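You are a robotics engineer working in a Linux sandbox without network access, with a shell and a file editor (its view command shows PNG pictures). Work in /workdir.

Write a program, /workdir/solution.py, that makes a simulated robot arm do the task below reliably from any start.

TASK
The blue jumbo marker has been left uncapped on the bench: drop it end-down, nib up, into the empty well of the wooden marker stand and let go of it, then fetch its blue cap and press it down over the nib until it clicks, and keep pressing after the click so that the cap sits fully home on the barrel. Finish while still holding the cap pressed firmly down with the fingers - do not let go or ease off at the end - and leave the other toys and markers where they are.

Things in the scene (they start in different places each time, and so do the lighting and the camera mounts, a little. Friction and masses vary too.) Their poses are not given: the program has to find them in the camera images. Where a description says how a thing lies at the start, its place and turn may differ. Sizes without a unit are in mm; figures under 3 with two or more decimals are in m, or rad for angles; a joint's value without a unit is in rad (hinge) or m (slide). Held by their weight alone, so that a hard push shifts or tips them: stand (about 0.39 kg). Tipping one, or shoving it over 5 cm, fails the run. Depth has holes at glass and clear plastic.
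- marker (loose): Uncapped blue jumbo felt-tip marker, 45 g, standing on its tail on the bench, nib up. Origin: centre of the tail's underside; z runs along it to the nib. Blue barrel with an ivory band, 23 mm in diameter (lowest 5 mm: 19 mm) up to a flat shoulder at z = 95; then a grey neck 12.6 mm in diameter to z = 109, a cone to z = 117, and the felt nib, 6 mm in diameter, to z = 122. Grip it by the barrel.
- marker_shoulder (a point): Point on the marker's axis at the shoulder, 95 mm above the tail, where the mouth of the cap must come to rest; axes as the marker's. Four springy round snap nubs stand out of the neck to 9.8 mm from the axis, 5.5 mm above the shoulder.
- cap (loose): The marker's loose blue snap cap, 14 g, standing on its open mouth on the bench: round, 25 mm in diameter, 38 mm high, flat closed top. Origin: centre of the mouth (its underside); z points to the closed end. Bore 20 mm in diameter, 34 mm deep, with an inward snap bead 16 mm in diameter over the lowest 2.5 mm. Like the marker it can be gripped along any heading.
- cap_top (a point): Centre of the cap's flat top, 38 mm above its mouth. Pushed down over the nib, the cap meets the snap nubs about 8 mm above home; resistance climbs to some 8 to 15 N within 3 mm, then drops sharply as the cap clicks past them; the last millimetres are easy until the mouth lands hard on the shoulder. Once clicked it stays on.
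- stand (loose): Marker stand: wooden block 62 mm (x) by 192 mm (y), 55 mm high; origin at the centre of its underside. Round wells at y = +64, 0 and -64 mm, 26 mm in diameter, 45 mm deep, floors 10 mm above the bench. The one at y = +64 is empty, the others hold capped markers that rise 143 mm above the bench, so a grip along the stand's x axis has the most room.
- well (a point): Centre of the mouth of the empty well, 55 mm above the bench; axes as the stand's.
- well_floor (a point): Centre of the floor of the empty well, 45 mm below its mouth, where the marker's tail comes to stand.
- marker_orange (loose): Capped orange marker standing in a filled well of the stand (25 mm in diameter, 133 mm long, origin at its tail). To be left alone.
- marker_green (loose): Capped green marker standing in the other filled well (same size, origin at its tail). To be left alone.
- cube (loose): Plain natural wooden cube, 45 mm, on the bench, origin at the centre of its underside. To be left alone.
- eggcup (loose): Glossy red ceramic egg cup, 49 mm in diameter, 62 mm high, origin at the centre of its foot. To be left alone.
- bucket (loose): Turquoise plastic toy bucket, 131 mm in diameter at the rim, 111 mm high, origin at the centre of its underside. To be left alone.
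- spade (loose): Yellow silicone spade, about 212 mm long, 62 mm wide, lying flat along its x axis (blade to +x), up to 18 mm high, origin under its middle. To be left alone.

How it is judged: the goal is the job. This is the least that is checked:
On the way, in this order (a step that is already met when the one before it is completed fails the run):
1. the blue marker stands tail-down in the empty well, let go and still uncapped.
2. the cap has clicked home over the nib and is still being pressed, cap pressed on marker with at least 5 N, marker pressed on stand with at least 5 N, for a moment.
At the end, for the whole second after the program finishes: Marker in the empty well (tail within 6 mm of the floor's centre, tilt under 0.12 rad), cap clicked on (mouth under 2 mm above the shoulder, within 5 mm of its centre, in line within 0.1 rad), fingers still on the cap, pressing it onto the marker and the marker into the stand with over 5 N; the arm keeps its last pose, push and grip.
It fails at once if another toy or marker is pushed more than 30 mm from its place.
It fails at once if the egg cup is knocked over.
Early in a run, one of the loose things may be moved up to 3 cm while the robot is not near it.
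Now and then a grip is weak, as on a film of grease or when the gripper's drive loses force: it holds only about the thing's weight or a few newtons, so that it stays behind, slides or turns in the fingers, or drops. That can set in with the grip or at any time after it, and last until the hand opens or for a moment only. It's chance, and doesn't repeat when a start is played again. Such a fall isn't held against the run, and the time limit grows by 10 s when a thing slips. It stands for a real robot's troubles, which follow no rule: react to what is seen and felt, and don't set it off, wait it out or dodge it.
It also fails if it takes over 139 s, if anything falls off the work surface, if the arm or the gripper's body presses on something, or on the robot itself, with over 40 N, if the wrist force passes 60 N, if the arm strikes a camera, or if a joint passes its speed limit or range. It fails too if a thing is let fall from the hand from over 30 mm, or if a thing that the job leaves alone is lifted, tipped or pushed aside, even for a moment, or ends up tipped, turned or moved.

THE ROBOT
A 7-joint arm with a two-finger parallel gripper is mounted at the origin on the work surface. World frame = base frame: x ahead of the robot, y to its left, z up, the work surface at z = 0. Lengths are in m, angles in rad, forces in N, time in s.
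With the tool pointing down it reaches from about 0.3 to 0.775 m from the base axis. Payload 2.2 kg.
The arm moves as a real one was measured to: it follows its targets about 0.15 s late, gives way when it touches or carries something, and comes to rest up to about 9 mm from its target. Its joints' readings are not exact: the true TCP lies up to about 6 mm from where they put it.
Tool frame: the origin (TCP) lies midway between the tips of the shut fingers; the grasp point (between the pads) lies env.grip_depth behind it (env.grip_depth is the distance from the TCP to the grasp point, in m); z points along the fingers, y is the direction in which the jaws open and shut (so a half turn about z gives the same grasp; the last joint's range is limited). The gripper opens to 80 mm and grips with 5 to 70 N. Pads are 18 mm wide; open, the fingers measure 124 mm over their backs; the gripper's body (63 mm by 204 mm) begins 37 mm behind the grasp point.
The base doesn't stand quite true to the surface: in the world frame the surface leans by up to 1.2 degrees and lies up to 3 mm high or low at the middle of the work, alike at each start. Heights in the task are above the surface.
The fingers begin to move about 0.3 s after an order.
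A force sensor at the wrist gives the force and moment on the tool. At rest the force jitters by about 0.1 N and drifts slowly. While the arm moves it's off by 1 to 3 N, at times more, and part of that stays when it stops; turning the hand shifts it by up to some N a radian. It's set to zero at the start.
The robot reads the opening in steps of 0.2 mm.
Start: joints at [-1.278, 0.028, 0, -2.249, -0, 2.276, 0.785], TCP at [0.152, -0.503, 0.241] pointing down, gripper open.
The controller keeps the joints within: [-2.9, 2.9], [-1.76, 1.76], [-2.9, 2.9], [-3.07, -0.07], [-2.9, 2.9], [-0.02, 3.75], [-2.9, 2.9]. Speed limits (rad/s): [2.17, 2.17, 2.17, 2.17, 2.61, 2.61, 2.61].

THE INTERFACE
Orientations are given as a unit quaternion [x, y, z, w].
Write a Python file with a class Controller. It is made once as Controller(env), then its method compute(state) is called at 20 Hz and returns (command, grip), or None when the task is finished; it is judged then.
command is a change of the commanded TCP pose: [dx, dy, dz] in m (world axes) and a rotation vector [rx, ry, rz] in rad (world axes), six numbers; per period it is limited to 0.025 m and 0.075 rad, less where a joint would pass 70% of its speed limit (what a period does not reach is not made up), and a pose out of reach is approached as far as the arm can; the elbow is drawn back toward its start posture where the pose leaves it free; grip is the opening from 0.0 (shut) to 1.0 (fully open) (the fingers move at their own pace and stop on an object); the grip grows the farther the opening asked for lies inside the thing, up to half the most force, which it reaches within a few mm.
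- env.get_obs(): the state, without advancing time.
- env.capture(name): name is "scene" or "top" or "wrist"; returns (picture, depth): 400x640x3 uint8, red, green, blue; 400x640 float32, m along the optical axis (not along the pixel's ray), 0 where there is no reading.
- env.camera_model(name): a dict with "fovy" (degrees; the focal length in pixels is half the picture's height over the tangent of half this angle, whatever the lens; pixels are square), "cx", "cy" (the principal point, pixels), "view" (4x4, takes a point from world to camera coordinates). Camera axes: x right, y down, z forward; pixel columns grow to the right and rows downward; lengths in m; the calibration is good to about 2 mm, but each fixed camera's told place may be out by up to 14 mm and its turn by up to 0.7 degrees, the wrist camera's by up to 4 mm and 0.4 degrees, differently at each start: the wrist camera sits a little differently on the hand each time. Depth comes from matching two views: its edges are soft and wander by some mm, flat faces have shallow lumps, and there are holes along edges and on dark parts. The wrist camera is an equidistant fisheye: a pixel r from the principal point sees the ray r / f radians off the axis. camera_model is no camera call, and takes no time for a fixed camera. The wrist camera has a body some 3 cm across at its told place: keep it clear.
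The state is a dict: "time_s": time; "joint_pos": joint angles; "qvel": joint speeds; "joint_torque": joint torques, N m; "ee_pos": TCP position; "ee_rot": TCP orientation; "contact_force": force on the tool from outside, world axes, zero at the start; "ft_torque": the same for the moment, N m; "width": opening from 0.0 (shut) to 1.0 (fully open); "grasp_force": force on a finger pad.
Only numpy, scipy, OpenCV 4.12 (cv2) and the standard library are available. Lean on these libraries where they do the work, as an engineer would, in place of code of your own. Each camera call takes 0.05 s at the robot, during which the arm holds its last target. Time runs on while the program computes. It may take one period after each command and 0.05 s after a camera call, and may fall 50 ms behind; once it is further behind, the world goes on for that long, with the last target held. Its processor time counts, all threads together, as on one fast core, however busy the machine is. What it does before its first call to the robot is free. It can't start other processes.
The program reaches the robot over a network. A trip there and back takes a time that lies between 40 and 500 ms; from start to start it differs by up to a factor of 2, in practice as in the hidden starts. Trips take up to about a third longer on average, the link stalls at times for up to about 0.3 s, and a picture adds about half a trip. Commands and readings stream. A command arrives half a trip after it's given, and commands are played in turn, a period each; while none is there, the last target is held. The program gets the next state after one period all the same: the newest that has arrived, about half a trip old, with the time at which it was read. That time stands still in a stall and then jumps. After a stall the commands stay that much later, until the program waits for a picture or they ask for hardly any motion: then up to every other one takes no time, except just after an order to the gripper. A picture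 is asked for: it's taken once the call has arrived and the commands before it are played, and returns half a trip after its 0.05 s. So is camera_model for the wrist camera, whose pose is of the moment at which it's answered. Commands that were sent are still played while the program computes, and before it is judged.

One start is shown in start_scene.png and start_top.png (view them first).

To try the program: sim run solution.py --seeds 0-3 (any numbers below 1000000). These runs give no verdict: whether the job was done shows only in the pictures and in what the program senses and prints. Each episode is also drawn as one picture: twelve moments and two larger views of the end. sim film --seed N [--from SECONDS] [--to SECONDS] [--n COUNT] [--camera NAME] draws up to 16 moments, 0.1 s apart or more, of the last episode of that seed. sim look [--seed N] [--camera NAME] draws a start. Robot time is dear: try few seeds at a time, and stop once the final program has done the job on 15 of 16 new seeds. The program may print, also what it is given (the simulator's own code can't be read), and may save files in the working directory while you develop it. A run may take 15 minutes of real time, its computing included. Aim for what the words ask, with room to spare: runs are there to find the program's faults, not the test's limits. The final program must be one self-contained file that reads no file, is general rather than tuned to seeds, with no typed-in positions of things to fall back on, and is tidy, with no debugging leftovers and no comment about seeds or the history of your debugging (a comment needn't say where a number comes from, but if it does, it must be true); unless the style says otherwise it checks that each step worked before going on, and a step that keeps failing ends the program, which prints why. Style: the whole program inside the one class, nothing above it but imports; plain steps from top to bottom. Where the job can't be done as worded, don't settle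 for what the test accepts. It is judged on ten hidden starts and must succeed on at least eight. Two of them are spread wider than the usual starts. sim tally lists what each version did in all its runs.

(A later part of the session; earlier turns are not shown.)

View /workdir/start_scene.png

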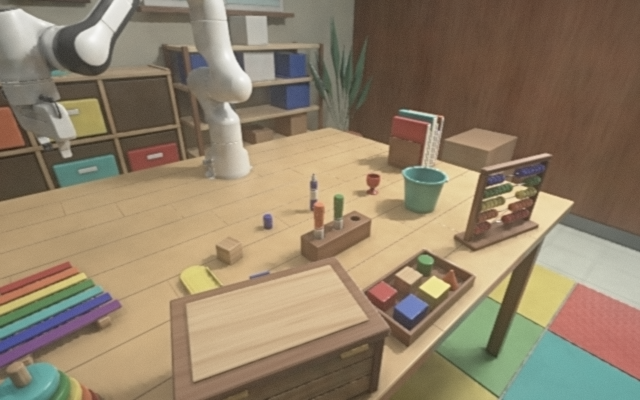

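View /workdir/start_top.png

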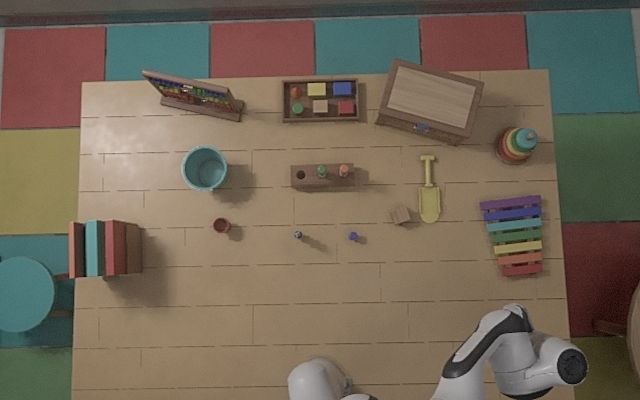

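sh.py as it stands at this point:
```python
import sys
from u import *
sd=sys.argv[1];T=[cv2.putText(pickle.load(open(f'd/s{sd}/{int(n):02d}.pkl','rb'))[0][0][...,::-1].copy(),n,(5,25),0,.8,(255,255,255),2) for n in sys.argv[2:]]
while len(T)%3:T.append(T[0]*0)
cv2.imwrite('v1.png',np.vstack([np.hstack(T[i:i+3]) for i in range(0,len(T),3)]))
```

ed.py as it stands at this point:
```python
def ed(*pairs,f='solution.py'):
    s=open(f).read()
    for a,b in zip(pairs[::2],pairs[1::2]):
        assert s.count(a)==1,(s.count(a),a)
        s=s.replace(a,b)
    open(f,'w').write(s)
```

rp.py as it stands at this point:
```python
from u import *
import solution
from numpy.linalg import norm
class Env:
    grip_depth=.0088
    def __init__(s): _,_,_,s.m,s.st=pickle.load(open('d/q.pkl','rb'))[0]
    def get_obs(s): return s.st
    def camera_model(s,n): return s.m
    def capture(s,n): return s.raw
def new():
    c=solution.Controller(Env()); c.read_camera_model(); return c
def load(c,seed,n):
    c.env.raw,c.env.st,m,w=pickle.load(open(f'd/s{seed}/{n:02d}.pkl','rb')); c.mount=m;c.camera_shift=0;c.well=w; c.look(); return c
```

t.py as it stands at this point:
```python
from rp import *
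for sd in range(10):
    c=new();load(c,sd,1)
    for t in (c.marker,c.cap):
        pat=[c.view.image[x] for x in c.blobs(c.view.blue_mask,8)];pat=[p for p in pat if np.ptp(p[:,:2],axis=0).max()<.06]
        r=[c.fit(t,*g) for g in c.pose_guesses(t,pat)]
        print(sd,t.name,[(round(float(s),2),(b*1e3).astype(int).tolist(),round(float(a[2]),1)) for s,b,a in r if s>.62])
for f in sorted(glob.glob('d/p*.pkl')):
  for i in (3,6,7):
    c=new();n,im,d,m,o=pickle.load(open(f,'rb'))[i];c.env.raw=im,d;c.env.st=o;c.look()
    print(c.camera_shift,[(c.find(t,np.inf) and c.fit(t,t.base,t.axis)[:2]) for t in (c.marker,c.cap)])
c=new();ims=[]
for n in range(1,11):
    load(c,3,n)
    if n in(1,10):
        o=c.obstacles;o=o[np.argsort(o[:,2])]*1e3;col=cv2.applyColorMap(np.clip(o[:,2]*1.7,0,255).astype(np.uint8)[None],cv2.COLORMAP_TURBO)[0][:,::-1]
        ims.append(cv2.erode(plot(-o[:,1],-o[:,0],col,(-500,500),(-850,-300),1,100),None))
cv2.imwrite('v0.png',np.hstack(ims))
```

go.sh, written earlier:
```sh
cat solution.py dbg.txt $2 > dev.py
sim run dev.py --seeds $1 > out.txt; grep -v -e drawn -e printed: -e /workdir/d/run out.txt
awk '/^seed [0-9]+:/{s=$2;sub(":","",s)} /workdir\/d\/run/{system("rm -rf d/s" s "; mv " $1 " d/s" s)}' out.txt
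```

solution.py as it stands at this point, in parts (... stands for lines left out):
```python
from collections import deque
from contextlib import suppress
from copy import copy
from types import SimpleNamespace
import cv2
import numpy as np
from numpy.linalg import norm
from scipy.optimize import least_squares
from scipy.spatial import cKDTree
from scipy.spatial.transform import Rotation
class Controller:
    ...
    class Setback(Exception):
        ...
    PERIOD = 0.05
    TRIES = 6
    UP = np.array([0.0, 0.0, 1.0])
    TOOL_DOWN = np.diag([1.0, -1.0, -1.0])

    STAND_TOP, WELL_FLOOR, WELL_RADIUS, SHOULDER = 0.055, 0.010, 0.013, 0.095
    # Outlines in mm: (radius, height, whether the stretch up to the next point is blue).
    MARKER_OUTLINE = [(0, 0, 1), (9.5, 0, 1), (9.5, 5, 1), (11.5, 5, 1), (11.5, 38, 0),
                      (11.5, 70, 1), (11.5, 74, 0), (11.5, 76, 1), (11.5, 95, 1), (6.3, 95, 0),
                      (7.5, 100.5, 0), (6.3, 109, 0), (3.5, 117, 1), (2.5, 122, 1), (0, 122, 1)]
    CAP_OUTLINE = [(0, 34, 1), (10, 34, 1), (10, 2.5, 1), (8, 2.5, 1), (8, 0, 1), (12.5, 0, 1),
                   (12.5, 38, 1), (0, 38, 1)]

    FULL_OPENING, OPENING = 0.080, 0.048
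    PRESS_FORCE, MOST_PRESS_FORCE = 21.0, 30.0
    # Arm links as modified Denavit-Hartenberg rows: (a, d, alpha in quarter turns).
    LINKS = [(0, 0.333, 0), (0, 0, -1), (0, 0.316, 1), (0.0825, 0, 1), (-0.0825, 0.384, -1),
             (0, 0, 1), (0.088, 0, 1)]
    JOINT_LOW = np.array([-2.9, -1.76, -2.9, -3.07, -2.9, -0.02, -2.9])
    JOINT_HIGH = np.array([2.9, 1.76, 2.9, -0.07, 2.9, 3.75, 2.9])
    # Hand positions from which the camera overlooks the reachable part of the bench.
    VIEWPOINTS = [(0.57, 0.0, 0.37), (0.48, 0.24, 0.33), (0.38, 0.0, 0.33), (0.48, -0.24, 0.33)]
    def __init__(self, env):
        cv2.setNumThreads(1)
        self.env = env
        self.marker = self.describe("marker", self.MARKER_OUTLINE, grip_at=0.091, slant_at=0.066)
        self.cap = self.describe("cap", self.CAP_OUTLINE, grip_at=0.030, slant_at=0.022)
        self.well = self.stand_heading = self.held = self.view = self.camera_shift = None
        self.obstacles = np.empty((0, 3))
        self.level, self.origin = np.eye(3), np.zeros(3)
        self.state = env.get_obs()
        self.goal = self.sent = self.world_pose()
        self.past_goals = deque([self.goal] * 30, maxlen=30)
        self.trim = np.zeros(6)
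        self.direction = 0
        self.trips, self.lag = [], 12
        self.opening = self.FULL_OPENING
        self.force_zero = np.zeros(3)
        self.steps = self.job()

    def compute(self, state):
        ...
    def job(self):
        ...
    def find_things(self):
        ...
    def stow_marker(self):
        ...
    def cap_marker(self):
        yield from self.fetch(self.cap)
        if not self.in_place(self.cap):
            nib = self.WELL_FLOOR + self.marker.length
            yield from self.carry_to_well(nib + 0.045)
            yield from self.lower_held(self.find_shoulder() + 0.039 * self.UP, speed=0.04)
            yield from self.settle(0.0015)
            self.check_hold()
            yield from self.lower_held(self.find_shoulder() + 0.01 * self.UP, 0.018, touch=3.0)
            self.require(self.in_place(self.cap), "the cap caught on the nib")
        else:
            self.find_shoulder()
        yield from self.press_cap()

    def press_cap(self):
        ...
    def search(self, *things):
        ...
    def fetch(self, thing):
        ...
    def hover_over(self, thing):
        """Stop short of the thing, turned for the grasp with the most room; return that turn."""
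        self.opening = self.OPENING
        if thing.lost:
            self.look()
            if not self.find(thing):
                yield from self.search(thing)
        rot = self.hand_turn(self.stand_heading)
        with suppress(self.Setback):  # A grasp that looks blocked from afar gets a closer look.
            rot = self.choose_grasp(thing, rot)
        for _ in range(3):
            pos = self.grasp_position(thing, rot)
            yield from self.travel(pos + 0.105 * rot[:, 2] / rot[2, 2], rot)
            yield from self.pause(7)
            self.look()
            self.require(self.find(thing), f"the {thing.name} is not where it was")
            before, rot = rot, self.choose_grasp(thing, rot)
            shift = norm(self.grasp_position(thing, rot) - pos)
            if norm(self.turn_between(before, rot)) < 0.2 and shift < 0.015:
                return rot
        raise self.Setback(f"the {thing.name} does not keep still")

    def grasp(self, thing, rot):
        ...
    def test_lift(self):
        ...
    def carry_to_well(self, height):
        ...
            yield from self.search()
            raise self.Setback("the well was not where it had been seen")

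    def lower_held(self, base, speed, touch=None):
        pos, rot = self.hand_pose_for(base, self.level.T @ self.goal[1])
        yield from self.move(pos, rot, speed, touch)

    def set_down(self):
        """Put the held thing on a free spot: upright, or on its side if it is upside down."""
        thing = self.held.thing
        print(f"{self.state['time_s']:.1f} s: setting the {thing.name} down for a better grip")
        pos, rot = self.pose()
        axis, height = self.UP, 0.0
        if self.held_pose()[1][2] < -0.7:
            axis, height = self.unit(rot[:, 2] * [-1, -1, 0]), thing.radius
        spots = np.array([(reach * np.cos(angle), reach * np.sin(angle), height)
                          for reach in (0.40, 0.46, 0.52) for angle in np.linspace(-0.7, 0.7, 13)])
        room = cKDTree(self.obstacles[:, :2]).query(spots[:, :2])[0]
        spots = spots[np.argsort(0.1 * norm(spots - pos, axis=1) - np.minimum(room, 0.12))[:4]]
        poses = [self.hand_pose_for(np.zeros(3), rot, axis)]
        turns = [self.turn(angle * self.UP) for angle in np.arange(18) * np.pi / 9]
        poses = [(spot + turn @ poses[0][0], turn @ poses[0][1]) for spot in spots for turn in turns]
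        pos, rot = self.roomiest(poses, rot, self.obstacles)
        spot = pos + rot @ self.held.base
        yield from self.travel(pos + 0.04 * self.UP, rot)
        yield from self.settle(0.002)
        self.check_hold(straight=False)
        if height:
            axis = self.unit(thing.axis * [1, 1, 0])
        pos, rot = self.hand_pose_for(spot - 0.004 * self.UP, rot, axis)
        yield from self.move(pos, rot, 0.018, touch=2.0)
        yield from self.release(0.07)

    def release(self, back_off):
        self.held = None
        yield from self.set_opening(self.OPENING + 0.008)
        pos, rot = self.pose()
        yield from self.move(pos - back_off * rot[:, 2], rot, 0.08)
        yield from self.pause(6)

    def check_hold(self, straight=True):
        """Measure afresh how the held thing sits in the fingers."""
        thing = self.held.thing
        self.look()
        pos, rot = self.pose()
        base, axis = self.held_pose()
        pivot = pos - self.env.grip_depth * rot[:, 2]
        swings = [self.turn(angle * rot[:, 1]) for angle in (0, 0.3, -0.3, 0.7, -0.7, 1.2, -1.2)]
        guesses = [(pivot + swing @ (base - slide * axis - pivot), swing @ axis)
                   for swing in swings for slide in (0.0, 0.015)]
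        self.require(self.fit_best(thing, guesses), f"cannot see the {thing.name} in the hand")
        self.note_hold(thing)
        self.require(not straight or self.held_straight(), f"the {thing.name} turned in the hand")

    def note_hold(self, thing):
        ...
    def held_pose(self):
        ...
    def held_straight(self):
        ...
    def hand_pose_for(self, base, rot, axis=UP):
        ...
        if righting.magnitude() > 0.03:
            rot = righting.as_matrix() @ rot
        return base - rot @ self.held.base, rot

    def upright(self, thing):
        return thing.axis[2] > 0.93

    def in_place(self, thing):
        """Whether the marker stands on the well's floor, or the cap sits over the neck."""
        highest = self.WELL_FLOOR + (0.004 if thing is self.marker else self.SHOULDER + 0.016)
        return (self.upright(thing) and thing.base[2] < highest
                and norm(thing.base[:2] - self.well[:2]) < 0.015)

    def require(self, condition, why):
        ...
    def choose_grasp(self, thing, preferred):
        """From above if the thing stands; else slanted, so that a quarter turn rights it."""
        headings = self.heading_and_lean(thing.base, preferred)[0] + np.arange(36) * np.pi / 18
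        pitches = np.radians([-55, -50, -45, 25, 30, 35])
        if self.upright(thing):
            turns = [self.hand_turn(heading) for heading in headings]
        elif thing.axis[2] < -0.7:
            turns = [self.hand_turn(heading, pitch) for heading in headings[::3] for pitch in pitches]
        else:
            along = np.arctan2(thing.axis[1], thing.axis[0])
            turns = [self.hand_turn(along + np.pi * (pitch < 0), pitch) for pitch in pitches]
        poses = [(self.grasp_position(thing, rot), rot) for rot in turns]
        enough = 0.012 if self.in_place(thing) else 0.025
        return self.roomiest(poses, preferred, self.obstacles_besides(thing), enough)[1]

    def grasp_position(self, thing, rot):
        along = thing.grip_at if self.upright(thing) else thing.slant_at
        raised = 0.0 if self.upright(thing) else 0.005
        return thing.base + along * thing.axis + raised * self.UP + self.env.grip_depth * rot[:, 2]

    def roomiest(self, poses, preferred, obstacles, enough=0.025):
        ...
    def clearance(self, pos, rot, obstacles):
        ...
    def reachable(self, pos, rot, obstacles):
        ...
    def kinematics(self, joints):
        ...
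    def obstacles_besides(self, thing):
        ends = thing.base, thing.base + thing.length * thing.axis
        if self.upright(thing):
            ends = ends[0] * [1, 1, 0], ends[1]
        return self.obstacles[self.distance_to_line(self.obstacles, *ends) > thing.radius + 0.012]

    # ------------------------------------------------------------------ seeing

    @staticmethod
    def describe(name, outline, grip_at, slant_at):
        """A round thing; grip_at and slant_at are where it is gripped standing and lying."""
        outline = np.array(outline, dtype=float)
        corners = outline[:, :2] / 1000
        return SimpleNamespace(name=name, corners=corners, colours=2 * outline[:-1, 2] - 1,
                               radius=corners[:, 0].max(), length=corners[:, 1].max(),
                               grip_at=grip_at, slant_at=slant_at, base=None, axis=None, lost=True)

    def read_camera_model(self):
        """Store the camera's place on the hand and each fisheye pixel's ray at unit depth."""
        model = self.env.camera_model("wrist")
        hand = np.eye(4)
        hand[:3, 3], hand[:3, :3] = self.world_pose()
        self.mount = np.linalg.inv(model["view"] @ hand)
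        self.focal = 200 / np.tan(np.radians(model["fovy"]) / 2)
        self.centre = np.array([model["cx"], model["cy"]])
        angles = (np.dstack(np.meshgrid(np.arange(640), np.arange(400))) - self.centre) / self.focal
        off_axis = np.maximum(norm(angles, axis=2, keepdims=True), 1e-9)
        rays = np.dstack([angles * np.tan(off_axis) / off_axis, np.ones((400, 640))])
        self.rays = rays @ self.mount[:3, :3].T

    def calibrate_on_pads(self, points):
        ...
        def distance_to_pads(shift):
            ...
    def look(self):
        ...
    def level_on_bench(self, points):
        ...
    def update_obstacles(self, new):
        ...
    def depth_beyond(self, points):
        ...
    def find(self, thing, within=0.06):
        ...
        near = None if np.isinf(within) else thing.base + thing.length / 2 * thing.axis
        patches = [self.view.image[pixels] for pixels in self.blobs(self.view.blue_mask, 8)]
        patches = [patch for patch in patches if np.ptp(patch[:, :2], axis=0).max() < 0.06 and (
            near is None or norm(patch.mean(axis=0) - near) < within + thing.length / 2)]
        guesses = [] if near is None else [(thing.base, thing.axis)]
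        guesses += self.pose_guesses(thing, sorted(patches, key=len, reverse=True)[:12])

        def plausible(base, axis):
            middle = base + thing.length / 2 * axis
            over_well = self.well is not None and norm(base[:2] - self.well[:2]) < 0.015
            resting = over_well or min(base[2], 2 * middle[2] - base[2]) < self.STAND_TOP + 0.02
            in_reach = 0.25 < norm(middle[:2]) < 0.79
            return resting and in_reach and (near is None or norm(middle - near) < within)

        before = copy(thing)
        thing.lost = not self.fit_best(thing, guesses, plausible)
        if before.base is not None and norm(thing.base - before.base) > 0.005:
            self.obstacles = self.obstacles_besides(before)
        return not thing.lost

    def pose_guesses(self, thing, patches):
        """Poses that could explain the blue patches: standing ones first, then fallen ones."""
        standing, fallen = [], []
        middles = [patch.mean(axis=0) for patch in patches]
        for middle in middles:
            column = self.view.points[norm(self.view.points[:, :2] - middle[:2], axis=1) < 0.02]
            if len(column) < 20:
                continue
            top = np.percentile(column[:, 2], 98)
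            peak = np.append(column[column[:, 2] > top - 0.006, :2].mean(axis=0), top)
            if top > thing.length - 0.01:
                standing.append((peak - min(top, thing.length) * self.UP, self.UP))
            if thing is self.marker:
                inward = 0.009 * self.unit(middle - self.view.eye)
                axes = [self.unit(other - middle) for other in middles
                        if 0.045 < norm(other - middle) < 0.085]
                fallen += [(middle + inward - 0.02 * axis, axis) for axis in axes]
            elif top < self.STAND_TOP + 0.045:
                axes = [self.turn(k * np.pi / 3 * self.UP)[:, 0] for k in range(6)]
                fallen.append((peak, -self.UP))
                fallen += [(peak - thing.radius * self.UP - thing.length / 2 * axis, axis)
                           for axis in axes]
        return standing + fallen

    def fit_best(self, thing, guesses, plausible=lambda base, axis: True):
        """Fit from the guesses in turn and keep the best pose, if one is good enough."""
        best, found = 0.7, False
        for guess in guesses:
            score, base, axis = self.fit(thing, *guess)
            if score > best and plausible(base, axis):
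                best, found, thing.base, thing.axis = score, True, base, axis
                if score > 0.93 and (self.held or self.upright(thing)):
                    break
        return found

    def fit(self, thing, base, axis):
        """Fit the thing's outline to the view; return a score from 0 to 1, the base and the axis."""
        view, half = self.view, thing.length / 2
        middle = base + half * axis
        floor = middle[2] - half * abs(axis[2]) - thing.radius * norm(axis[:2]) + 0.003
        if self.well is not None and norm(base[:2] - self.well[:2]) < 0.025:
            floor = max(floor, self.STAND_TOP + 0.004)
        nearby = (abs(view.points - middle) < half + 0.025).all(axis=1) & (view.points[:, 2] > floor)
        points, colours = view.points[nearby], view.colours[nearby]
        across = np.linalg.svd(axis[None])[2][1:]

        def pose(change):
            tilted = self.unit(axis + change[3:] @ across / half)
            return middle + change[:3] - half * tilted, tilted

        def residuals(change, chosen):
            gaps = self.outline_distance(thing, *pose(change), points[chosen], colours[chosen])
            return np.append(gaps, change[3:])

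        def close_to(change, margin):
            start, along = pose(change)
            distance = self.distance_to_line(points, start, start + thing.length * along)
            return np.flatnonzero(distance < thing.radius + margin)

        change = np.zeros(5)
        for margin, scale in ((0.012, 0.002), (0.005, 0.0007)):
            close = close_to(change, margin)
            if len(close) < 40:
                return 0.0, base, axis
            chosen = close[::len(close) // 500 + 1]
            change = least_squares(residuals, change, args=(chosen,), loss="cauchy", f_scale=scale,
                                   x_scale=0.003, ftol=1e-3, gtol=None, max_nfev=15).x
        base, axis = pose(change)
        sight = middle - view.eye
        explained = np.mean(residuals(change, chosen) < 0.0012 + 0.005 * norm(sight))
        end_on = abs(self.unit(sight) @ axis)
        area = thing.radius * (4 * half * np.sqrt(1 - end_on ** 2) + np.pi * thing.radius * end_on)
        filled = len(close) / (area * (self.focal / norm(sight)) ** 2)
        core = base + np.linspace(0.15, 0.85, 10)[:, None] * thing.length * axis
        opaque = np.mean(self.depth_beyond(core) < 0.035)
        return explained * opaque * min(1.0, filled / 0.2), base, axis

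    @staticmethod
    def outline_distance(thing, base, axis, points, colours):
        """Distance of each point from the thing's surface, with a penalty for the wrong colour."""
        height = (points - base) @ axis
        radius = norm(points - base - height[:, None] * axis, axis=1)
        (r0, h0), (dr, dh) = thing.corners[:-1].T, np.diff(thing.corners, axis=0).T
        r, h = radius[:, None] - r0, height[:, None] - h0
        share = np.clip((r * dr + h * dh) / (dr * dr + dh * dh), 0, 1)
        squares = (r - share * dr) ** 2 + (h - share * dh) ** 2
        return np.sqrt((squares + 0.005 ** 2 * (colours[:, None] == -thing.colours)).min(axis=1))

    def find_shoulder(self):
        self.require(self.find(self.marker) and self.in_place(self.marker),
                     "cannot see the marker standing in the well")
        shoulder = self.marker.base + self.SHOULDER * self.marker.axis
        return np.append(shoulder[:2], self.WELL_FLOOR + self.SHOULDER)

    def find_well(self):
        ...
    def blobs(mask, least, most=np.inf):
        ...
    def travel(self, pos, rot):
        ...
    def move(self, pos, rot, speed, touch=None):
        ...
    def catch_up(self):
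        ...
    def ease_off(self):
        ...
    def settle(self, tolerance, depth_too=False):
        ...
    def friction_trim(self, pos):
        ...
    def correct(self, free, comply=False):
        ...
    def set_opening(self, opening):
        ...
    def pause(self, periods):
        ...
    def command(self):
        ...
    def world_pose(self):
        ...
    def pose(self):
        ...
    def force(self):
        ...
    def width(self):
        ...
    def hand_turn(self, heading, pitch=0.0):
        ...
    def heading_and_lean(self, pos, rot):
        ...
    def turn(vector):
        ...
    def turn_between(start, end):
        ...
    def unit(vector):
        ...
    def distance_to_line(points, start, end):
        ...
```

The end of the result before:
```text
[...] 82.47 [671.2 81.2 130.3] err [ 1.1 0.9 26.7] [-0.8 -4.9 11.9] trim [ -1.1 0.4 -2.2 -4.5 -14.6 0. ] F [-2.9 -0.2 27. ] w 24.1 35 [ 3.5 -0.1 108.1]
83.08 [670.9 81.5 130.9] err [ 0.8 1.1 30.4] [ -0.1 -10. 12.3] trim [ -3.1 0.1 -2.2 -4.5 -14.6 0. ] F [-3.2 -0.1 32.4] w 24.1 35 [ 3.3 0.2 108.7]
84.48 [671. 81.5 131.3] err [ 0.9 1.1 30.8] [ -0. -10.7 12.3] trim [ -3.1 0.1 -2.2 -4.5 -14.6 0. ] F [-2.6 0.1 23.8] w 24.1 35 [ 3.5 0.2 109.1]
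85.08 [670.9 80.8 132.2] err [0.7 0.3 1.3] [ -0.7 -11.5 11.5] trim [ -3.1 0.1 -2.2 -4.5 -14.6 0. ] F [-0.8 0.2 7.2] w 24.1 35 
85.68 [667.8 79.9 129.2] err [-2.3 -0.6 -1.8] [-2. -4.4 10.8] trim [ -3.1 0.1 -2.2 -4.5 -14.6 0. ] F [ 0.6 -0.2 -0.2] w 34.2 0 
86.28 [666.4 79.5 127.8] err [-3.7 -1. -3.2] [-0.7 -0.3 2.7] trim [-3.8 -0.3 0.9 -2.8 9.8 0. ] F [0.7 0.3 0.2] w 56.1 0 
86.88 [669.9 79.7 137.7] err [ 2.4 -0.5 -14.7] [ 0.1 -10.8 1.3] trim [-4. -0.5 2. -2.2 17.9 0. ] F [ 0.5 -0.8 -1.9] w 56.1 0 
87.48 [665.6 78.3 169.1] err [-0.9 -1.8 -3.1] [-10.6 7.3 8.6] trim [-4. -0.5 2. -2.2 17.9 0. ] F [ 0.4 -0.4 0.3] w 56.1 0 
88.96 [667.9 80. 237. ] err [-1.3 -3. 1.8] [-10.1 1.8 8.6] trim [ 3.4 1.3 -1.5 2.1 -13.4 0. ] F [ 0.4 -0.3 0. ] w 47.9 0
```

```bash
cd /workdir; awk '$1>45&&$1<50 || $1>69.5&&$1<73' d/s12/trace | tr -s ' '; python3 sh.py 13 13 14 15; cp v1.png v0.png; python3 sh.py 12 18 19 21; python3 -c "
import cv2,numpy as np;cv2.imwrite('v0.png',np.vstack([cv2.imread('v0.png'),cv2.imread('v1.png')]))"
```

View /workdir/v0.png

```text
45.13 [550.7 281. 22. ] err [0.8 0.2 1. ] [-0.2 -0.1 -0.1] trim [-2.4 -1. 1.5 -6.7 12. 0. ] F [0.8 0.1 0.1] w 24.3 35 [-93.2 177.4 -0.2]
45.33 [550.7 281. 22. ] err [0.8 0.2 1. ] [-0.1 -0.1 -1.1] trim [-3.6 -1.8 2. -8.2 16. 0. ] F [0.2 0. 0.3] w 24.3 35 [-93.2 177.4 -0.2]
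45.53 [550.9 280.9 22.1] err [ 0.8 -0. -4.4] [-0.1 -0.3 -1.6] trim [-3.6 -1.8 2. -8.2 16. 0. ] F [ 0.7 0.2 -0.2] w 24.3 35 [-93. 177.3 -0.1]
46.48 [551.9 280.6 29.4] err [ 1.4 -0.4 -2.8] [-2.4 1.5 -2.5] trim [-3.6 -1.8 2. -8.2 16. 0. ] F [ 0.4 -0.5 0.1] w 24.3 35 [-91.1 176.6 7.3]
46.67 [551.9 280.6 29.4] err [ 1.4 -0.4 -2.8] [-2.4 1.5 -2.5] trim [-3.6 -1.8 2. -8.2 16. 0. ] F [0.3 0. 0.2] w 24.3 35 [-91.1 176.6 7.3]
46.88 [551.9 280.6 29.4] err [ 1.4 -0.4 -3.3] [-2.4 1.5 -2.5] trim [-3.6 -1.8 2. -8.2 16. 0. ] F [ 0.2 -0.1 0.2] w 24.3 35 [-91.1 176.6 7.3]
47.08 [552.9 280.9 32.8] err [ 2.6 -0.1 -10.3] [-1.8 -0.2 -2.6] trim [-3.6 -1.8 2. -8.2 16. 0. ] F [-0.2 -0.3 -1. ] w 24.3 35 [-90.1 177. 10.7]
47.27 [556. 281.8 50.6] err [ 5.8 0.8 -13.5] [-2.1 -2.9 -3.3] trim [-3.6 -1.8 2. -8.2 16. 0. ] F [-0.1 2.1 -1.6] w 24.3 35 [-87. 177.8 28.5]
47.48 [557.2 282. 78.3] err [ 7. 0.9 -13.4] [-4. -4.1 -3.5] trim [-3.6 -1.8 2. -8.2 16. 0. ] F [ 1.3 -0.3 -0.7] w 24.3 35 [-85.7 177.9 56.2]
47.67 [557.1 281.8 109.3] err [ 6.9 0.8 -12.7] [-5.9 -4.4 -4.2] trim [-3.6 -1.8 2. -8.2 16. 0. ] F [0.4 0.3 1.7] w 24.3 35 [-85.8 177.7 87.2]
47.88 [556.7 281.3 139.9] err [ 6.4 0.3 -10.8] [-7.8 -4.6 -5.4] trim [-3.1 -1.6 1.8 -7.2 14. 0. ] F [-1.3 0.5 1.5] w 24.3 35 [-86.3 177.2 117.8]
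48.08 [555.7 280.7 165.9] err [ 5.3 -0.4 -7.9] [-9.8 -4.5 -4.8] trim [-1.3 -0.7 0.8 -3.1 6. 0. ] F [-0. 1.3 1.1] w 24.3 35 [-87.3 176.5 143.8]
48.27 [554.3 279.9 183.4] err [ 3.8 -1.1 -4. ] [-11.8 -4.4 -2.4] trim [ 0. 0. 0. -0. -0. 0.] F [-0.3 0.3 1. ] w 34.8 0 [-88.7 175.7 161.3]
48.48 [553.9 279.1 188.7] err [ 1.1 2.2 -0.9] [-13.6 -4.4 0.4] trim [ 0. 0. 0. -0. -0. 0.] F [ 0.2 0.4 -0.2] w 36.0 0 [-89.1 174.8 166.6]
48.67 [562.5 260.9 188.2] err [-4.9 12.2 -3.1] [-21.4 -6.6 -0.4] trim [ 0. 0. 0. -0. -0. 0.] F [-1.1 1.6 -0.3] w 22.8 0 [-80.5 156.5 166.1]
48.88 [639.3 100.8 200.1] err [-2.4 -2.7 -0.1] [-12.7 -21.8 -10.7] trim [-0.5 -0. 0.2 -0. 2.2 0. ] F [ 0.2 -0. -0.6] w 0.5 0 
49.77 [639.2 103.4 199.9] err [-2.5 -0.2 -0.2] [-14. -11.7 50.8] trim [-2.5 -0. 1.2 -0.1 11.2 0. ] F [0.1 0.2 0.8] w 0.5 0 
49.97 [639.2 103.4 200. ] err [-2.5 -0.2 -0.1] [-20.7 6.4 172.1] trim [-4. -0. 2. -0.1 18. 0. ] F [ 0.1 -0.1 0.6] w 0.5 0 
70.06 [645. 103.8 166. ] err [ 0.7 1.2 -0.4] [-2.2 -0.5 -8.1] trim [ 6.7 3.1 -1.9 9.5 -11.6 0. ] F [0.2 0.1 0. ] w 24.3 35 [ 1.9 -0.3 143.8]
70.26 [645. 103.8 166. ] err [ 0.7 1.2 -0.4] [-2.1 -0.5 -8.1] trim [ 6.5 2.9 -1.9 9.5 -11.6 0. ] F [-0.2 0.1 0.2] w 24.3 35 [ 1.9 -0.3 143.8]
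70.46 [645. 103.8 166. ] err [ 0.7 1.2 -0.4] [-2.1 -0.5 -8.1] trim [ 6.4 2.6 -1.9 9.5 -11.6 0. ] F [-0. 0.1 -0. ] w 24.3 35 [ 1.9 -0.3 143.8]
70.66 [644.9 103.8 165.5] err [0.6 1.1 0.4] [-1.8 0.2 -8.3] trim [ 6.2 2.4 -1.9 9.5 -11.6 0. ] F [ 0.2 -0.4 0.1] w 24.3 35 [ 1.8 -0.4 143.4]
70.86 [644.3 103.5 163. ] err [0.1 0.9 1.2] [-1.5 3.6 -8.7] trim [ 6.2 2.2 -1.9 9.5 -11.6 0. ] F [ 0.2 -0.3 0.2] w 24.3 35 [ 1.1 -0.6 140.9]
71.06 [644.3 103.5 158.6] err [0.1 0.7 1.5] [-1. 4.9 -9.1] trim [ 6.2 2.1 -1.9 9.5 -11.6 0. ] F [ 0.1 0.4 -0.2] w 24.3 35 [ 1.1 -0.6 136.5]
71.26 [644.4 103.4 153.2] err [0.3 0.6 1.5] [-0.5 5.6 -9.4] trim [ 6.2 2. -1.9 9.5 -11.6 0. ] F [-1.4 -0.3 4.3] w 24.3 35 [ 1.2 -0.6 131.1]
71.46 [645.6 103.6 153. ] err [1.4 0.7 6.7] [ 1.1 0.8 -9.7] trim [ 6.2 2. -1.9 9.5 -11.6 0. ] F [-0.3 -0.4 6.2] w 24.3 35 [ 2.5 -0.5 130.9]
71.66 [646.3 103.7 152.8] err [ 2. 0.8 11.2] [ 2.4 -2.1 -10. ] trim [ 6.2 2. -1.9 9.5 -11.6 0. ] F [-1.1 -0.3 10. ] w 24.3 35 [ 3.2 -0.4 130.7]
71.86 [647.1 103.8 153.4] err [2.8 0.9 0.2] [ 3.4 -4. -10.2] trim [ 6.2 2. -1.9 9.5 -11.6 0. ] F [-0.2 0.1 1.8] w 24.3 35 [ 4.1 -0.2 131.2]
72.06 [647.1 103.8 153.4] err [2.8 0.9 0.2] [ 3.8 -3.6 -9.7] trim [ 3.6 1.3 -0.9 6.4 -4.3 0. ] F [-0.6 -0.2 2.1] w 24.3 35 [ 4.1 -0.2 131.2]
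72.26 [647.1 103.8 153.3] err [2.8 0.9 0.2] [ 2.9 -2. -5.9] trim [-1.4 0. 1. 0.2 10.4 0. ] F [-0.4 -0. 2.2] w 24.3 35 [ 4.1 -0.2 131.2]
72.46 [647.1 103.8 153.3] err [2.8 0.9 0.2] [ 1.9 -0.3 -1.7] trim [-3.9 -0.7 2. -2.9 17.8 0. ] F [-0.5 -0.1 2.4] w 24.3 35 [ 4. -0.1 131.2]
72.66 [647.3 103.9 153.6] err [ 2.8 0.8 -5. ] [ 1.7 -0.3 -0.3] trim [-3.9 -0.7 2. -2.9 17.8 0. ] F [-0.1 0.3 -0.2] w 24.3 35 [ 4.3 -0.1 131.5]
72.86 [649.4 104.3 162. ] err [ 4. 0.8 -13.5] [ 3. -4.4 -0.1] trim [-3.9 -0.7 2. -2.9 17.8 0. ] F [-0.1 -0.4 -0. ] w 24.3 35 [ 6.5 0.4 139.9]
```

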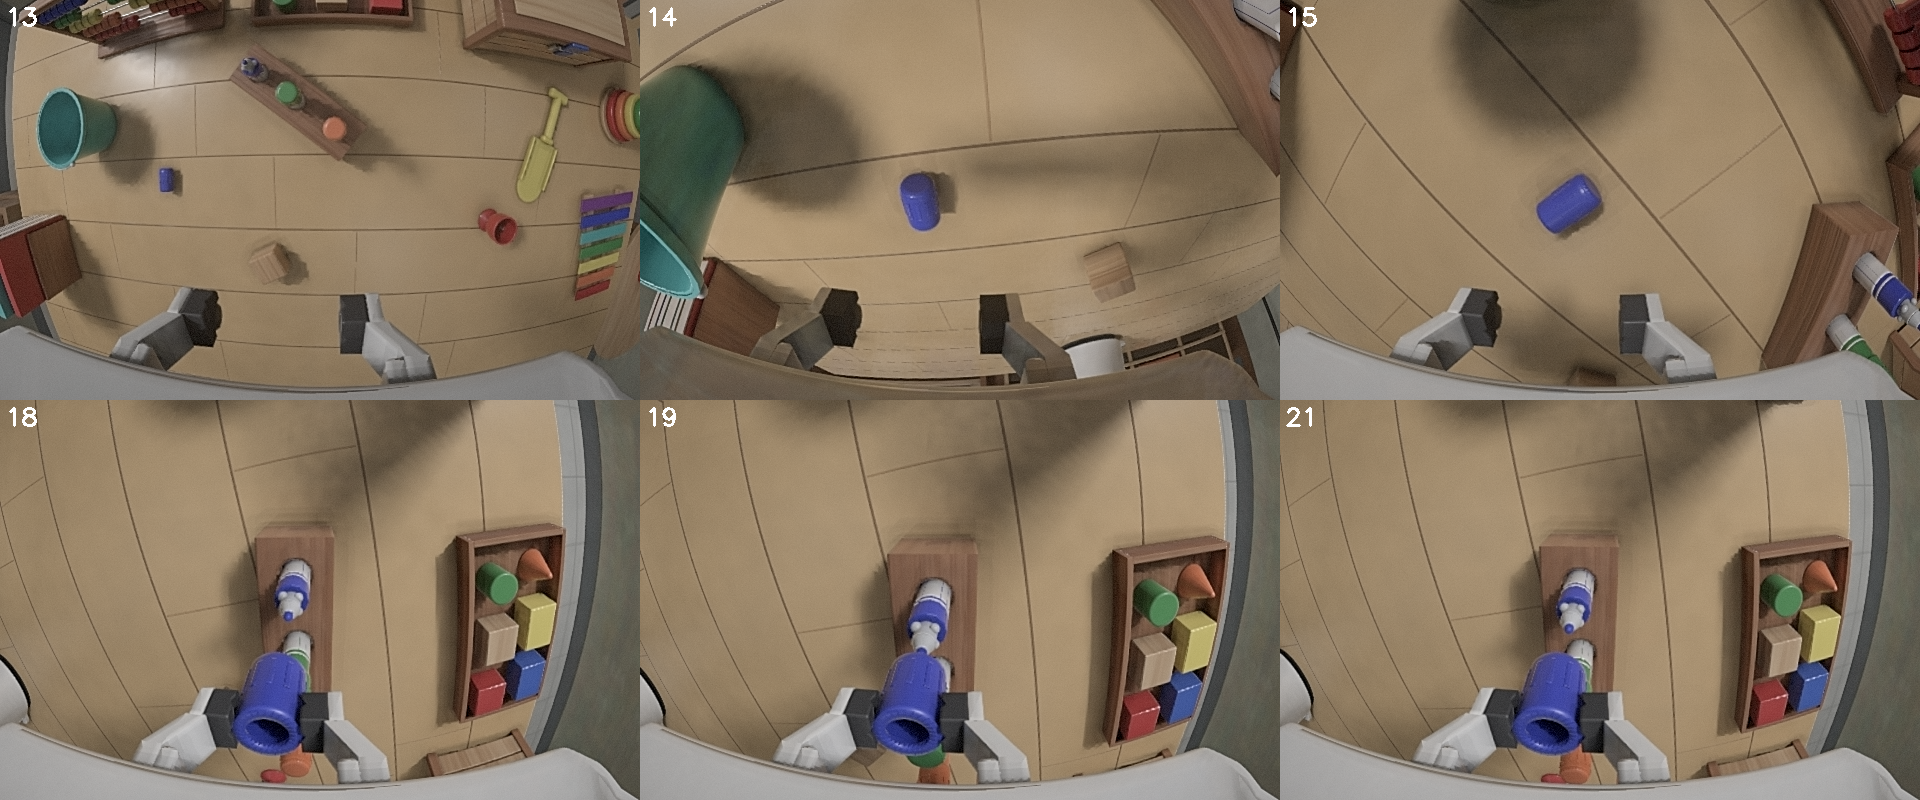

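```bash
cd /workdir; python3 - <<'E'
from ed import ed
s=open('solution.py').read()
def between(a,b): return s[s.index(a):s.index(b)]
ed(between("    CAP_OUTLINE = ","\n    FULL_OPENING,"),
"""    # The cap is fitted as a closed cylinder with a bore wall; its open end is found afterwards.
    CAP_OUTLINE = [(0, 0, 1), (12.5, 0, 1), (12.5, 38, 1), (0, 38, 1)]
    CAP_BORE = [(9.5, 36, 1), (9.5, 2, 1)]
""",
between("        self.marker = self.describe","        self.well = self.stand_heading"),
"""        self.marker = self.describe("marker", 0.091, 0.066, self.MARKER_OUTLINE)
        self.cap = self.describe("cap", 0.030, 0.022, self.CAP_OUTLINE, self.CAP_BORE)
""",
between("    def describe(","    def read_camera_model"),
'''    def describe(name, grip_at, slant_at, *outlines):
        """A round thing, gripped grip_at from its base when it stands and slant_at when fallen."""
        starts = np.vstack([outline[:-1] for outline in outlines])
        ends = np.vstack([outline[1:] for outline in outlines])
        radius, length = ends[:, :2].max(axis=0) / 1000
        return SimpleNamespace(name=name, radius=radius, length=length, grip_at=grip_at,
                               slant_at=slant_at, starts=starts[:, :2].T / 1000,
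                               spans=(ends - starts)[:, :2].T / 1000, colours=2 * starts[:, 2] - 1,
                               base=None, axis=None, lost=True)

''',
between("    @staticmethod\n    def outline_distance","    def find_shoulder"),
'''    def outline_distance(self, thing, base, axis, points, colours):
        """Distance of each point from the nearest surface of its colour that faces the camera."""
        height = (points - base) @ axis
        outward = points - base - height[:, None] * axis
        radius = np.maximum(norm(outward, axis=1), 1e-9)
        (r0, h0), (dr, dh) = thing.starts, thing.spans
        r, h = radius[:, None] - r0, height[:, None] - h0
        share = np.clip((r * dr + h * dh) / (dr * dr + dh * dh), 0, 1)
        to_eye = self.unit(self.view.eye - base - thing.length / 2 * axis)
        facing = (np.outer(outward @ to_eye / radius, dh) - (axis @ to_eye) * dr) / np.hypot(dr, dh)
        penalty = 0.005 * (colours[:, None] == -thing.colours) + 0.02 * np.maximum(-facing - 0.1, 0)
        return np.sqrt(((r - share * dr) ** 2 + (h - share * dh) ** 2 + penalty ** 2).min(axis=1))

    def find_cap_mouth(self, axis_before):
        """Point the cap's axis away from its open end; with no end in sight, as it was before."""
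        cap = self.cap
        middle = cap.base + cap.length / 2 * cap.axis
        axis = cap.axis * np.sign(cap.axis @ (self.view.eye - middle))
        end = middle + cap.length / 2 * axis
        if self.unit(self.view.eye - end) @ axis > 0.35:
            across = 0.003 * np.linalg.svd(axis[None])[2][1:]
            beyond = self.depth_beyond(end + np.vstack([across, -across, np.zeros(3)]))
            if np.mean((beyond > 0.005) | np.isinf(beyond)) > 0.5:
                axis = -axis
        elif axis_before is not None and axis @ axis_before < 0:
            axis = -axis
        cap.base, cap.axis = middle - cap.length / 2 * axis, axis

''',
between("        def plausible(base","    def pose_guesses"),
'''        def plausible(base, axis):
            middle = base + thing.length / 2 * axis
            lowest = self.lowest_point(thing, base, axis)
            if thing is self.cap and self.over_well(middle):
                resting = lowest > self.WELL_FLOOR + self.SHOULDER - 0.005
            else:
                resting = -0.006 < lowest < self.STAND_TOP + 0.006
            in_reach = 0.2 < norm(middle[:2]) < 0.8
            return resting and in_reach and (near is None or norm(middle - near) < within)

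        before = copy(thing)
        thing.lost = not self.fit_best(thing, guesses, 0.82, plausible)
        if thing.lost:
            return False
        if thing is self.cap:
            self.find_cap_mouth(before.axis)
        if before.base is not None and not before.lost and norm(thing.base - before.base) > 0.005:
            self.obstacles = self.obstacles_besides(before)
        return True

''',
"""                axes = [self.turn(k * np.pi / 3 * self.UP)[:, 0] for k in range(6)]
                fallen.append((peak, -self.UP))
""","""                axes = [self.turn(k * np.pi / 4 * self.UP)[:, 0] for k in range(4)]
""",
between("    def fit_best","        for guess in guesses"),
'''    def fit_best(self, thing, guesses, least, plausible=lambda base, axis: True):
        """Fit from the guesses in turn and keep the best pose, if one scores more than least."""
        best, found = least, False
''',
"self.fit_best(thing, guesses), f","self.fit_best(thing, guesses, 0.7), f",
between("        floor = middle[2] - half","        points, colours = view"),
"""        clear = view.points[:, 2] > self.lowest_point(thing, base, axis) + 0.003
        if self.over_well(base):
            clear &= view.points[:, 2] > self.STAND_TOP + 0.004
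        else:
            clear |= view.colours > 0
        nearby = clear & (abs(view.points - middle) < half + 0.025).all(axis=1)
""",
between("        end_on = abs(","        return explained *"),
"""        end_on, side_on = abs(self.unit(sight) @ axis), norm(np.cross(self.unit(sight), axis))
        area = thing.radius * (2 * thing.length * side_on + np.pi * thing.radius * end_on)
        filled = len(close) / (area * (self.focal / norm(sight)) ** 2)
        core = base + np.linspace(0.15, 0.85, 10)[:, None] * thing.length * axis
        opaque = np.mean(self.depth_beyond(core) < thing.radius / max(side_on, 0.3))
""",
"""    def in_place(self""",'''    def lowest_point(self, thing, base, axis):
        return base[2] + min(0.0, thing.length * axis[2]) - thing.radius * norm(axis[:2])

    def over_well(self, point):
        return self.well is not None and norm(point[:2] - self.well[:2]) < 0.02

    def in_place(self''',
"""        return (self.upright(thing) and thing.base[2] < highest
                and norm(thing.base[:2] - self.well[:2]) < 0.015)
""","""        return self.upright(thing) and thing.base[2] < highest and self.over_well(thing.base)
""",
"""        else:
            self.find_shoulder()
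""","",
"            if not self.find(thing):\n","            if not self.find(thing, within=0.25):\n",
between("    def set_down","    def release"),
'''    def set_down(self):
        """Put the held thing on a free spot: upright if the grip allows it, else on its side."""
        thing, (x, _, z) = self.held.thing, self.held.axis
        print(f"{self.state['time_s']:.1f} s: setting the {thing.name} down for a better grip")
        pos, rot = self.pose()
        standing = z < -0.3
        pitch, height = (np.arctan2(-x, -z), 0.0) if standing else (np.arctan(-z / x), thing.radius)
        spots = np.array([(reach * np.cos(angle), reach * np.sin(angle), height)
                          for reach in (0.42, 0.47, 0.52) for angle in np.linspace(-0.7, 0.7, 13)])
        room = cKDTree(self.obstacles[:, :2]).query(spots[:, :2])[0]
        spots = spots[np.argsort(0.1 * norm(spots - pos, axis=1) - np.minimum(room, 0.13))[:4]]
        turns = [self.hand_turn(heading, pitch) for heading in np.arange(18) * np.pi / 9]
        # A lying thing is easiest to right when its upper end points at the robot.
        poses = [(spot - turn @ self.held.base, turn) for spot in spots for turn in turns
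                 if standing or turn @ self.held.axis @ self.unit(spot) < -0.3]
        pos, rot = self.roomiest(poses, rot, self.obstacles)
        spot = pos + rot @ self.held.base
        yield from self.travel(pos + 0.03 * self.UP, rot)
        yield from self.pause(8)
        self.check_hold(straight=False)
        axis = self.UP if standing else self.unit(thing.axis * [1, 1, 0])
        self.require(axis @ thing.axis > 0.97, f"the {thing.name} turned in the hand")
        pos, rot = self.hand_pose_for(spot - 0.003 * self.UP, rot, axis)
        yield from self.move(pos, rot, 0.018, touch=2.0)
        yield from self.release(0.07)

''',
between("        pitches = np.radians","    def grasp_position"),
"""        pitches = np.radians([-55, -50, -45, 25, 30, 35])
        along = np.arctan2(thing.axis[1], thing.axis[0])

        def best_of(turns):
            poses = [(self.grasp_position(thing, rot), rot) for rot in turns]
            return self.roomiest(poses, preferred, self.obstacles_besides(thing))[1]

        if self.upright(thing):
            return best_of(self.hand_turn(heading) for heading in headings)
        if thing.axis[2] < -0.7:
            return best_of(self.hand_turn(heading, pitch) for heading in headings[::3]
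                           for pitch in pitches)
        with suppress(self.Setback):
            return best_of(self.hand_turn(along + np.pi * (pitch < 0), pitch) for pitch in pitches)
        # With no room to slant, it is first taken from above and laid down in the open.
        return best_of(self.hand_turn(heading) for heading in (along, along + np.pi))

""")
E
cat > t.py <<'E'
from rp import *
for sd,n in [(s,1) for s in range(14)]+[(12,14),(12,15),(12,16),(13,13),(13,14),(13,15),(10,15),(10,16),(10,21),(10,22)]:
    c=new();load(c,sd,n);print(sd,n,end=' ')
    for t in (c.marker,c.cap):
        pat=[c.view.image[x] for x in c.blobs(c.view.blue_mask,8)];pat=[p for p in pat if np.ptp(p[:,:2],axis=0).max()<.06]
        r=[c.fit(t,*g) for g in c.pose_guesses(t,pat)]
        print(t.name,c.find(t,np.inf) and ((t.base*1e3).round(),t.axis.round(1)),sorted({(round(float(s),2),int(b[2]*1e3)) for s,b,a in r if s>.7 and norm(b[:2])<.8})[::-1][:4],end=' ')
    print()
E
python3 t.py | sed 's/array//g'; bash go.sh 12-13 dc.txt; sed -i 's/HT=.03/HT=.16/' dm.txt; bash go.sh 14-15 dm.txt
```

```text
0 1 marker (([ 428., -181.,    1.]), ([0., 0., 1.])) [(0.96, 1), (0.96, 0), (0.86, 105)] cap (([453.,  33.,  -0.]), ([-0.,  0.,  1.])) [(0.99, 0), (0.88, 25), (0.84, 26), (0.76, 26)] 
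1 1 marker (([553.,  -6.,   0.]), ([-0., -0.,  1.])) [(0.99, 0)] cap (([492., -47.,  -0.]), ([-0.,  0.,  1.])) [(1.0, 0), (0.77, 25), (0.71, 25)] 
2 1 marker (([570., 255.,   1.]), ([-0.,  0.,  1.])) [(0.99, 0), (0.98, 0), (0.91, 108)] cap (([497., -25.,   0.]), ([ 0., -0.,  1.])) [(1.0, 0), (0.84, 73)] 
3 1 marker (([ 512., -337.,    0.]), ([ 0., -0.,  1.])) [(0.98, 0), (0.83, 106)] cap (([628., 168.,  -0.]), ([0. , 0.1, 1. ])) [(1.0, 0), (0.78, 27), (0.73, 71)] 
4 1 marker (([470., 191.,   1.]), ([-0., -0.,  1.])) [(0.96, 0), (0.88, 104)] cap (([ 394., -316.,   -0.]), ([ 0. , -0.1,  1. ])) [(0.99, 0), (0.98, 27), (0.95, 26), (0.86, 65)] 
5 1 marker (([ 573., -105.,    0.]), ([-0.,  0.,  1.])) [(0.96, 0), (0.95, 0)] cap (([ 515., -347.,    0.]), ([0., 0., 1.])) [(1.0, 0), (0.94, 27), (0.88, 27), (0.86, 26)] 
6 1 marker (([605.,   4.,   1.]), ([-0.,  0.,  1.])) [(0.94, 0)] cap (([540., 129.,  -0.]), ([0. , 0.1, 1. ])) [(0.99, 0), (0.88, 26), (0.8, 26), (0.8, 24)] 
7 1 marker (([ 453., -126.,    2.]), ([ 0., -0.,  1.])) [(0.99, 1), (0.92, 107)] cap (([533., 233.,  -0.]), ([-0., -0.,  1.])) [(0.98, 0), (0.89, 25), (0.83, 26), (0.78, 25)] 
8 1 marker (([ 520., -147.,    1.]), ([-0.,  0.,  1.])) [(0.98, 0), (0.97, 0), (0.75, 108)] cap (([388., 176.,  -0.]), ([-0. , -0.1,  1. ])) [(0.99, 0), (0.89, 26), (0.88, 25), (0.87, 25)] 
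9 1 marker (([518., -25.,   1.]), ([-0.,  0.,  1.])) [(0.98, 0), (0.72, 111)] cap (([439., 141.,  -0.]), ([-0.,  0.,  1.])) [(1.0, 0), (0.89, 25), (0.86, 26)] 
10 1 marker (([546., 169.,   1.]), ([0., 0., 1.])) [(0.98, 0), (0.8, 106)] cap (([ 470., -158.,    0.]), ([-0.,  0.,  1.])) [(1.0, 0), (0.98, 26), (0.88, 26), (0.79, 26)] 
11 1 marker (([452., 161.,   3.]), ([0., 0., 1.])) [(0.98, 2), (0.89, 108)] cap (([532., 169.,   0.]), ([0., 0., 1.])) [(1.0, 0), (0.89, 26), (0.82, 26), (0.76, 75)] 
12 1 marker (([440., 141.,  -0.]), ([-0.,  0.,  1.])) [(0.98, 0), (0.83, 105)] cap (([551., 273.,  -0.]), ([-0. , -0.1,  1. ])) [(1.0, 0), (0.94, 25), (0.86, 25), (0.77, 26)] 
13 1 marker (([449., -39.,   1.]), ([-0., -0.,  1.])) [(0.98, 0), (0.73, 110)] cap (([491., 265.,   0.]), ([ 0., -0.,  1.])) [(0.99, 0), (0.89, 26), (0.87, 26), (0.77, 26)] 
12 14 marker (([646.,  95.,  10.]), ([-0.,  0.,  1.])) [(0.99, 10)] cap (([463., 243.,  37.]), ([ 0.,  0., -1.])) [(0.99, -1), (0.76, 24)] 
12 15 marker False [] cap (([461., 255.,  38.]), ([ 0.,  0., -1.])) [(0.99, 0)] 
12 16 marker False [] cap (([459., 255.,  38.]), ([-0.,  0., -1.])) [(1.0, 0)] 
13 13 marker (([723.,  67.,  11.]), ([-0.,  0.,  1.])) [(0.97, 10)] cap (([545., 244.,  13.]), ([ 1., -0., -0.])) [(0.98, 12), (0.95, 12), (0.88, 15), (0.86, 12)] 
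13 14 marker False [] cap (([546., 252.,  13.]), ([ 1. , -0.1, -0. ])) [(1.0, 12), (0.84, 12), (0.81, 22), (0.79, 12)] 
13 15 marker (([718.,  84.,  10.]), ([ 0., -0.,  1.])) [(0.97, 9)] cap (([544., 256.,  12.]), ([ 1., -0., -0.])) [(1.0, 12), (0.99, 12), (0.77, 12), (0.74, 12)] 
10 15 marker False [] cap (([ 445., -143.,   -0.]), ([-0., -0.,  1.])) [(1.0, 0), (0.7, 26)] 
10 16 marker False [] cap (([ 445., -141.,   -0.]), ([ 0., -0.,  1.])) [(1.0, 0), (0.83, 26), (0.76, 26), (0.74, 25)] 
10 21 marker False [] cap (([670.,  82., 105.]), ([ 0., -0.,  1.])) [(1.0, 105)] 
10 22 marker False [] cap (([669.,  83., 105.]), ([ 0., -0.,  1.])) [(1.0, 104)] 
seed 12: ran (71.34 s, 0.97 s of it while the program computed)
  peaks (forces smoothed over 0.04 s; joint_speed as a share of its limit): {'wrist_N': 2.87, 'joint_speed': 0.47}
    48.7 s, cap_marker: the cap slipped out of the fingers
    63.0 s: setting the cap down for a better grip
    63.0 s, cap_marker: there is no room for the hand
    64.7 s: setting the cap down for a better grip
    64.7 s, cap_marker: there is no room for the hand
    66.4 s: setting the cap down for a better grip
    66.4 s, cap_marker: there is no room for the hand
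    68.1 s: setting the cap down for a better grip
    68.1 s, cap_marker: there is no room for the hand
    69.8 s: setting the cap down for a better grip
    69.8 s, cap_marker: there is no room for the hand
    Stopping: cap_marker failed 6 times, as listed above.
seed 13: ran (73.65 s, 0.83 s of it while the program computed)
  peaks (forces smoothed over 0.04 s; joint_speed as a share of its limit): {'wrist_N': 2.23, 'joint_speed': 0.47}
    50.3 s, cap_marker: the cap slipped out of the fingers
    65.7 s: setting the cap down for a better grip
    65.7 s, cap_marker: there is no room for the hand
    67.3 s: setting the cap down for a better grip
    67.3 s, cap_marker: there is no room for the hand
    68.9 s: setting the cap down for a better grip
    68.9 s, cap_marker: there is no room for the hand
    70.5 s: setting the cap down for a better grip
    70.5 s, cap_marker: there is no room for the hand
    72.2 s: setting the cap down for a better grip
    72.2 s, cap_marker: there is no room for the hand
    Stopping: cap_marker failed 6 times, as listed above.
2 run
seed 14: ran (115.39 s, 1.16 s of it while the program computed)
  peaks (forces smoothed over 0.04 s; joint_speed as a share of its limit): {'wrist_N': 22.3, 'joint_speed': 0.67}
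    21.9 s, stow_marker: the marker slipped out of the fingers
    38.8 s: setting the marker down for a better grip
    Done: the cap is home and held down with 22 N.
seed 15: ran (115.0 s, 1.38 s of it while the program computed)
  peaks (forces smoothed over 0.04 s; joint_speed as a share of its limit): {'wrist_N': 22.62, 'joint_speed': 0.71}
    20.0 s, stow_marker: the marker slipped out of the fingers
    38.5 s: setting the marker down for a better grip
    Done: the cap is home and held down with 22 N.
2 run
```

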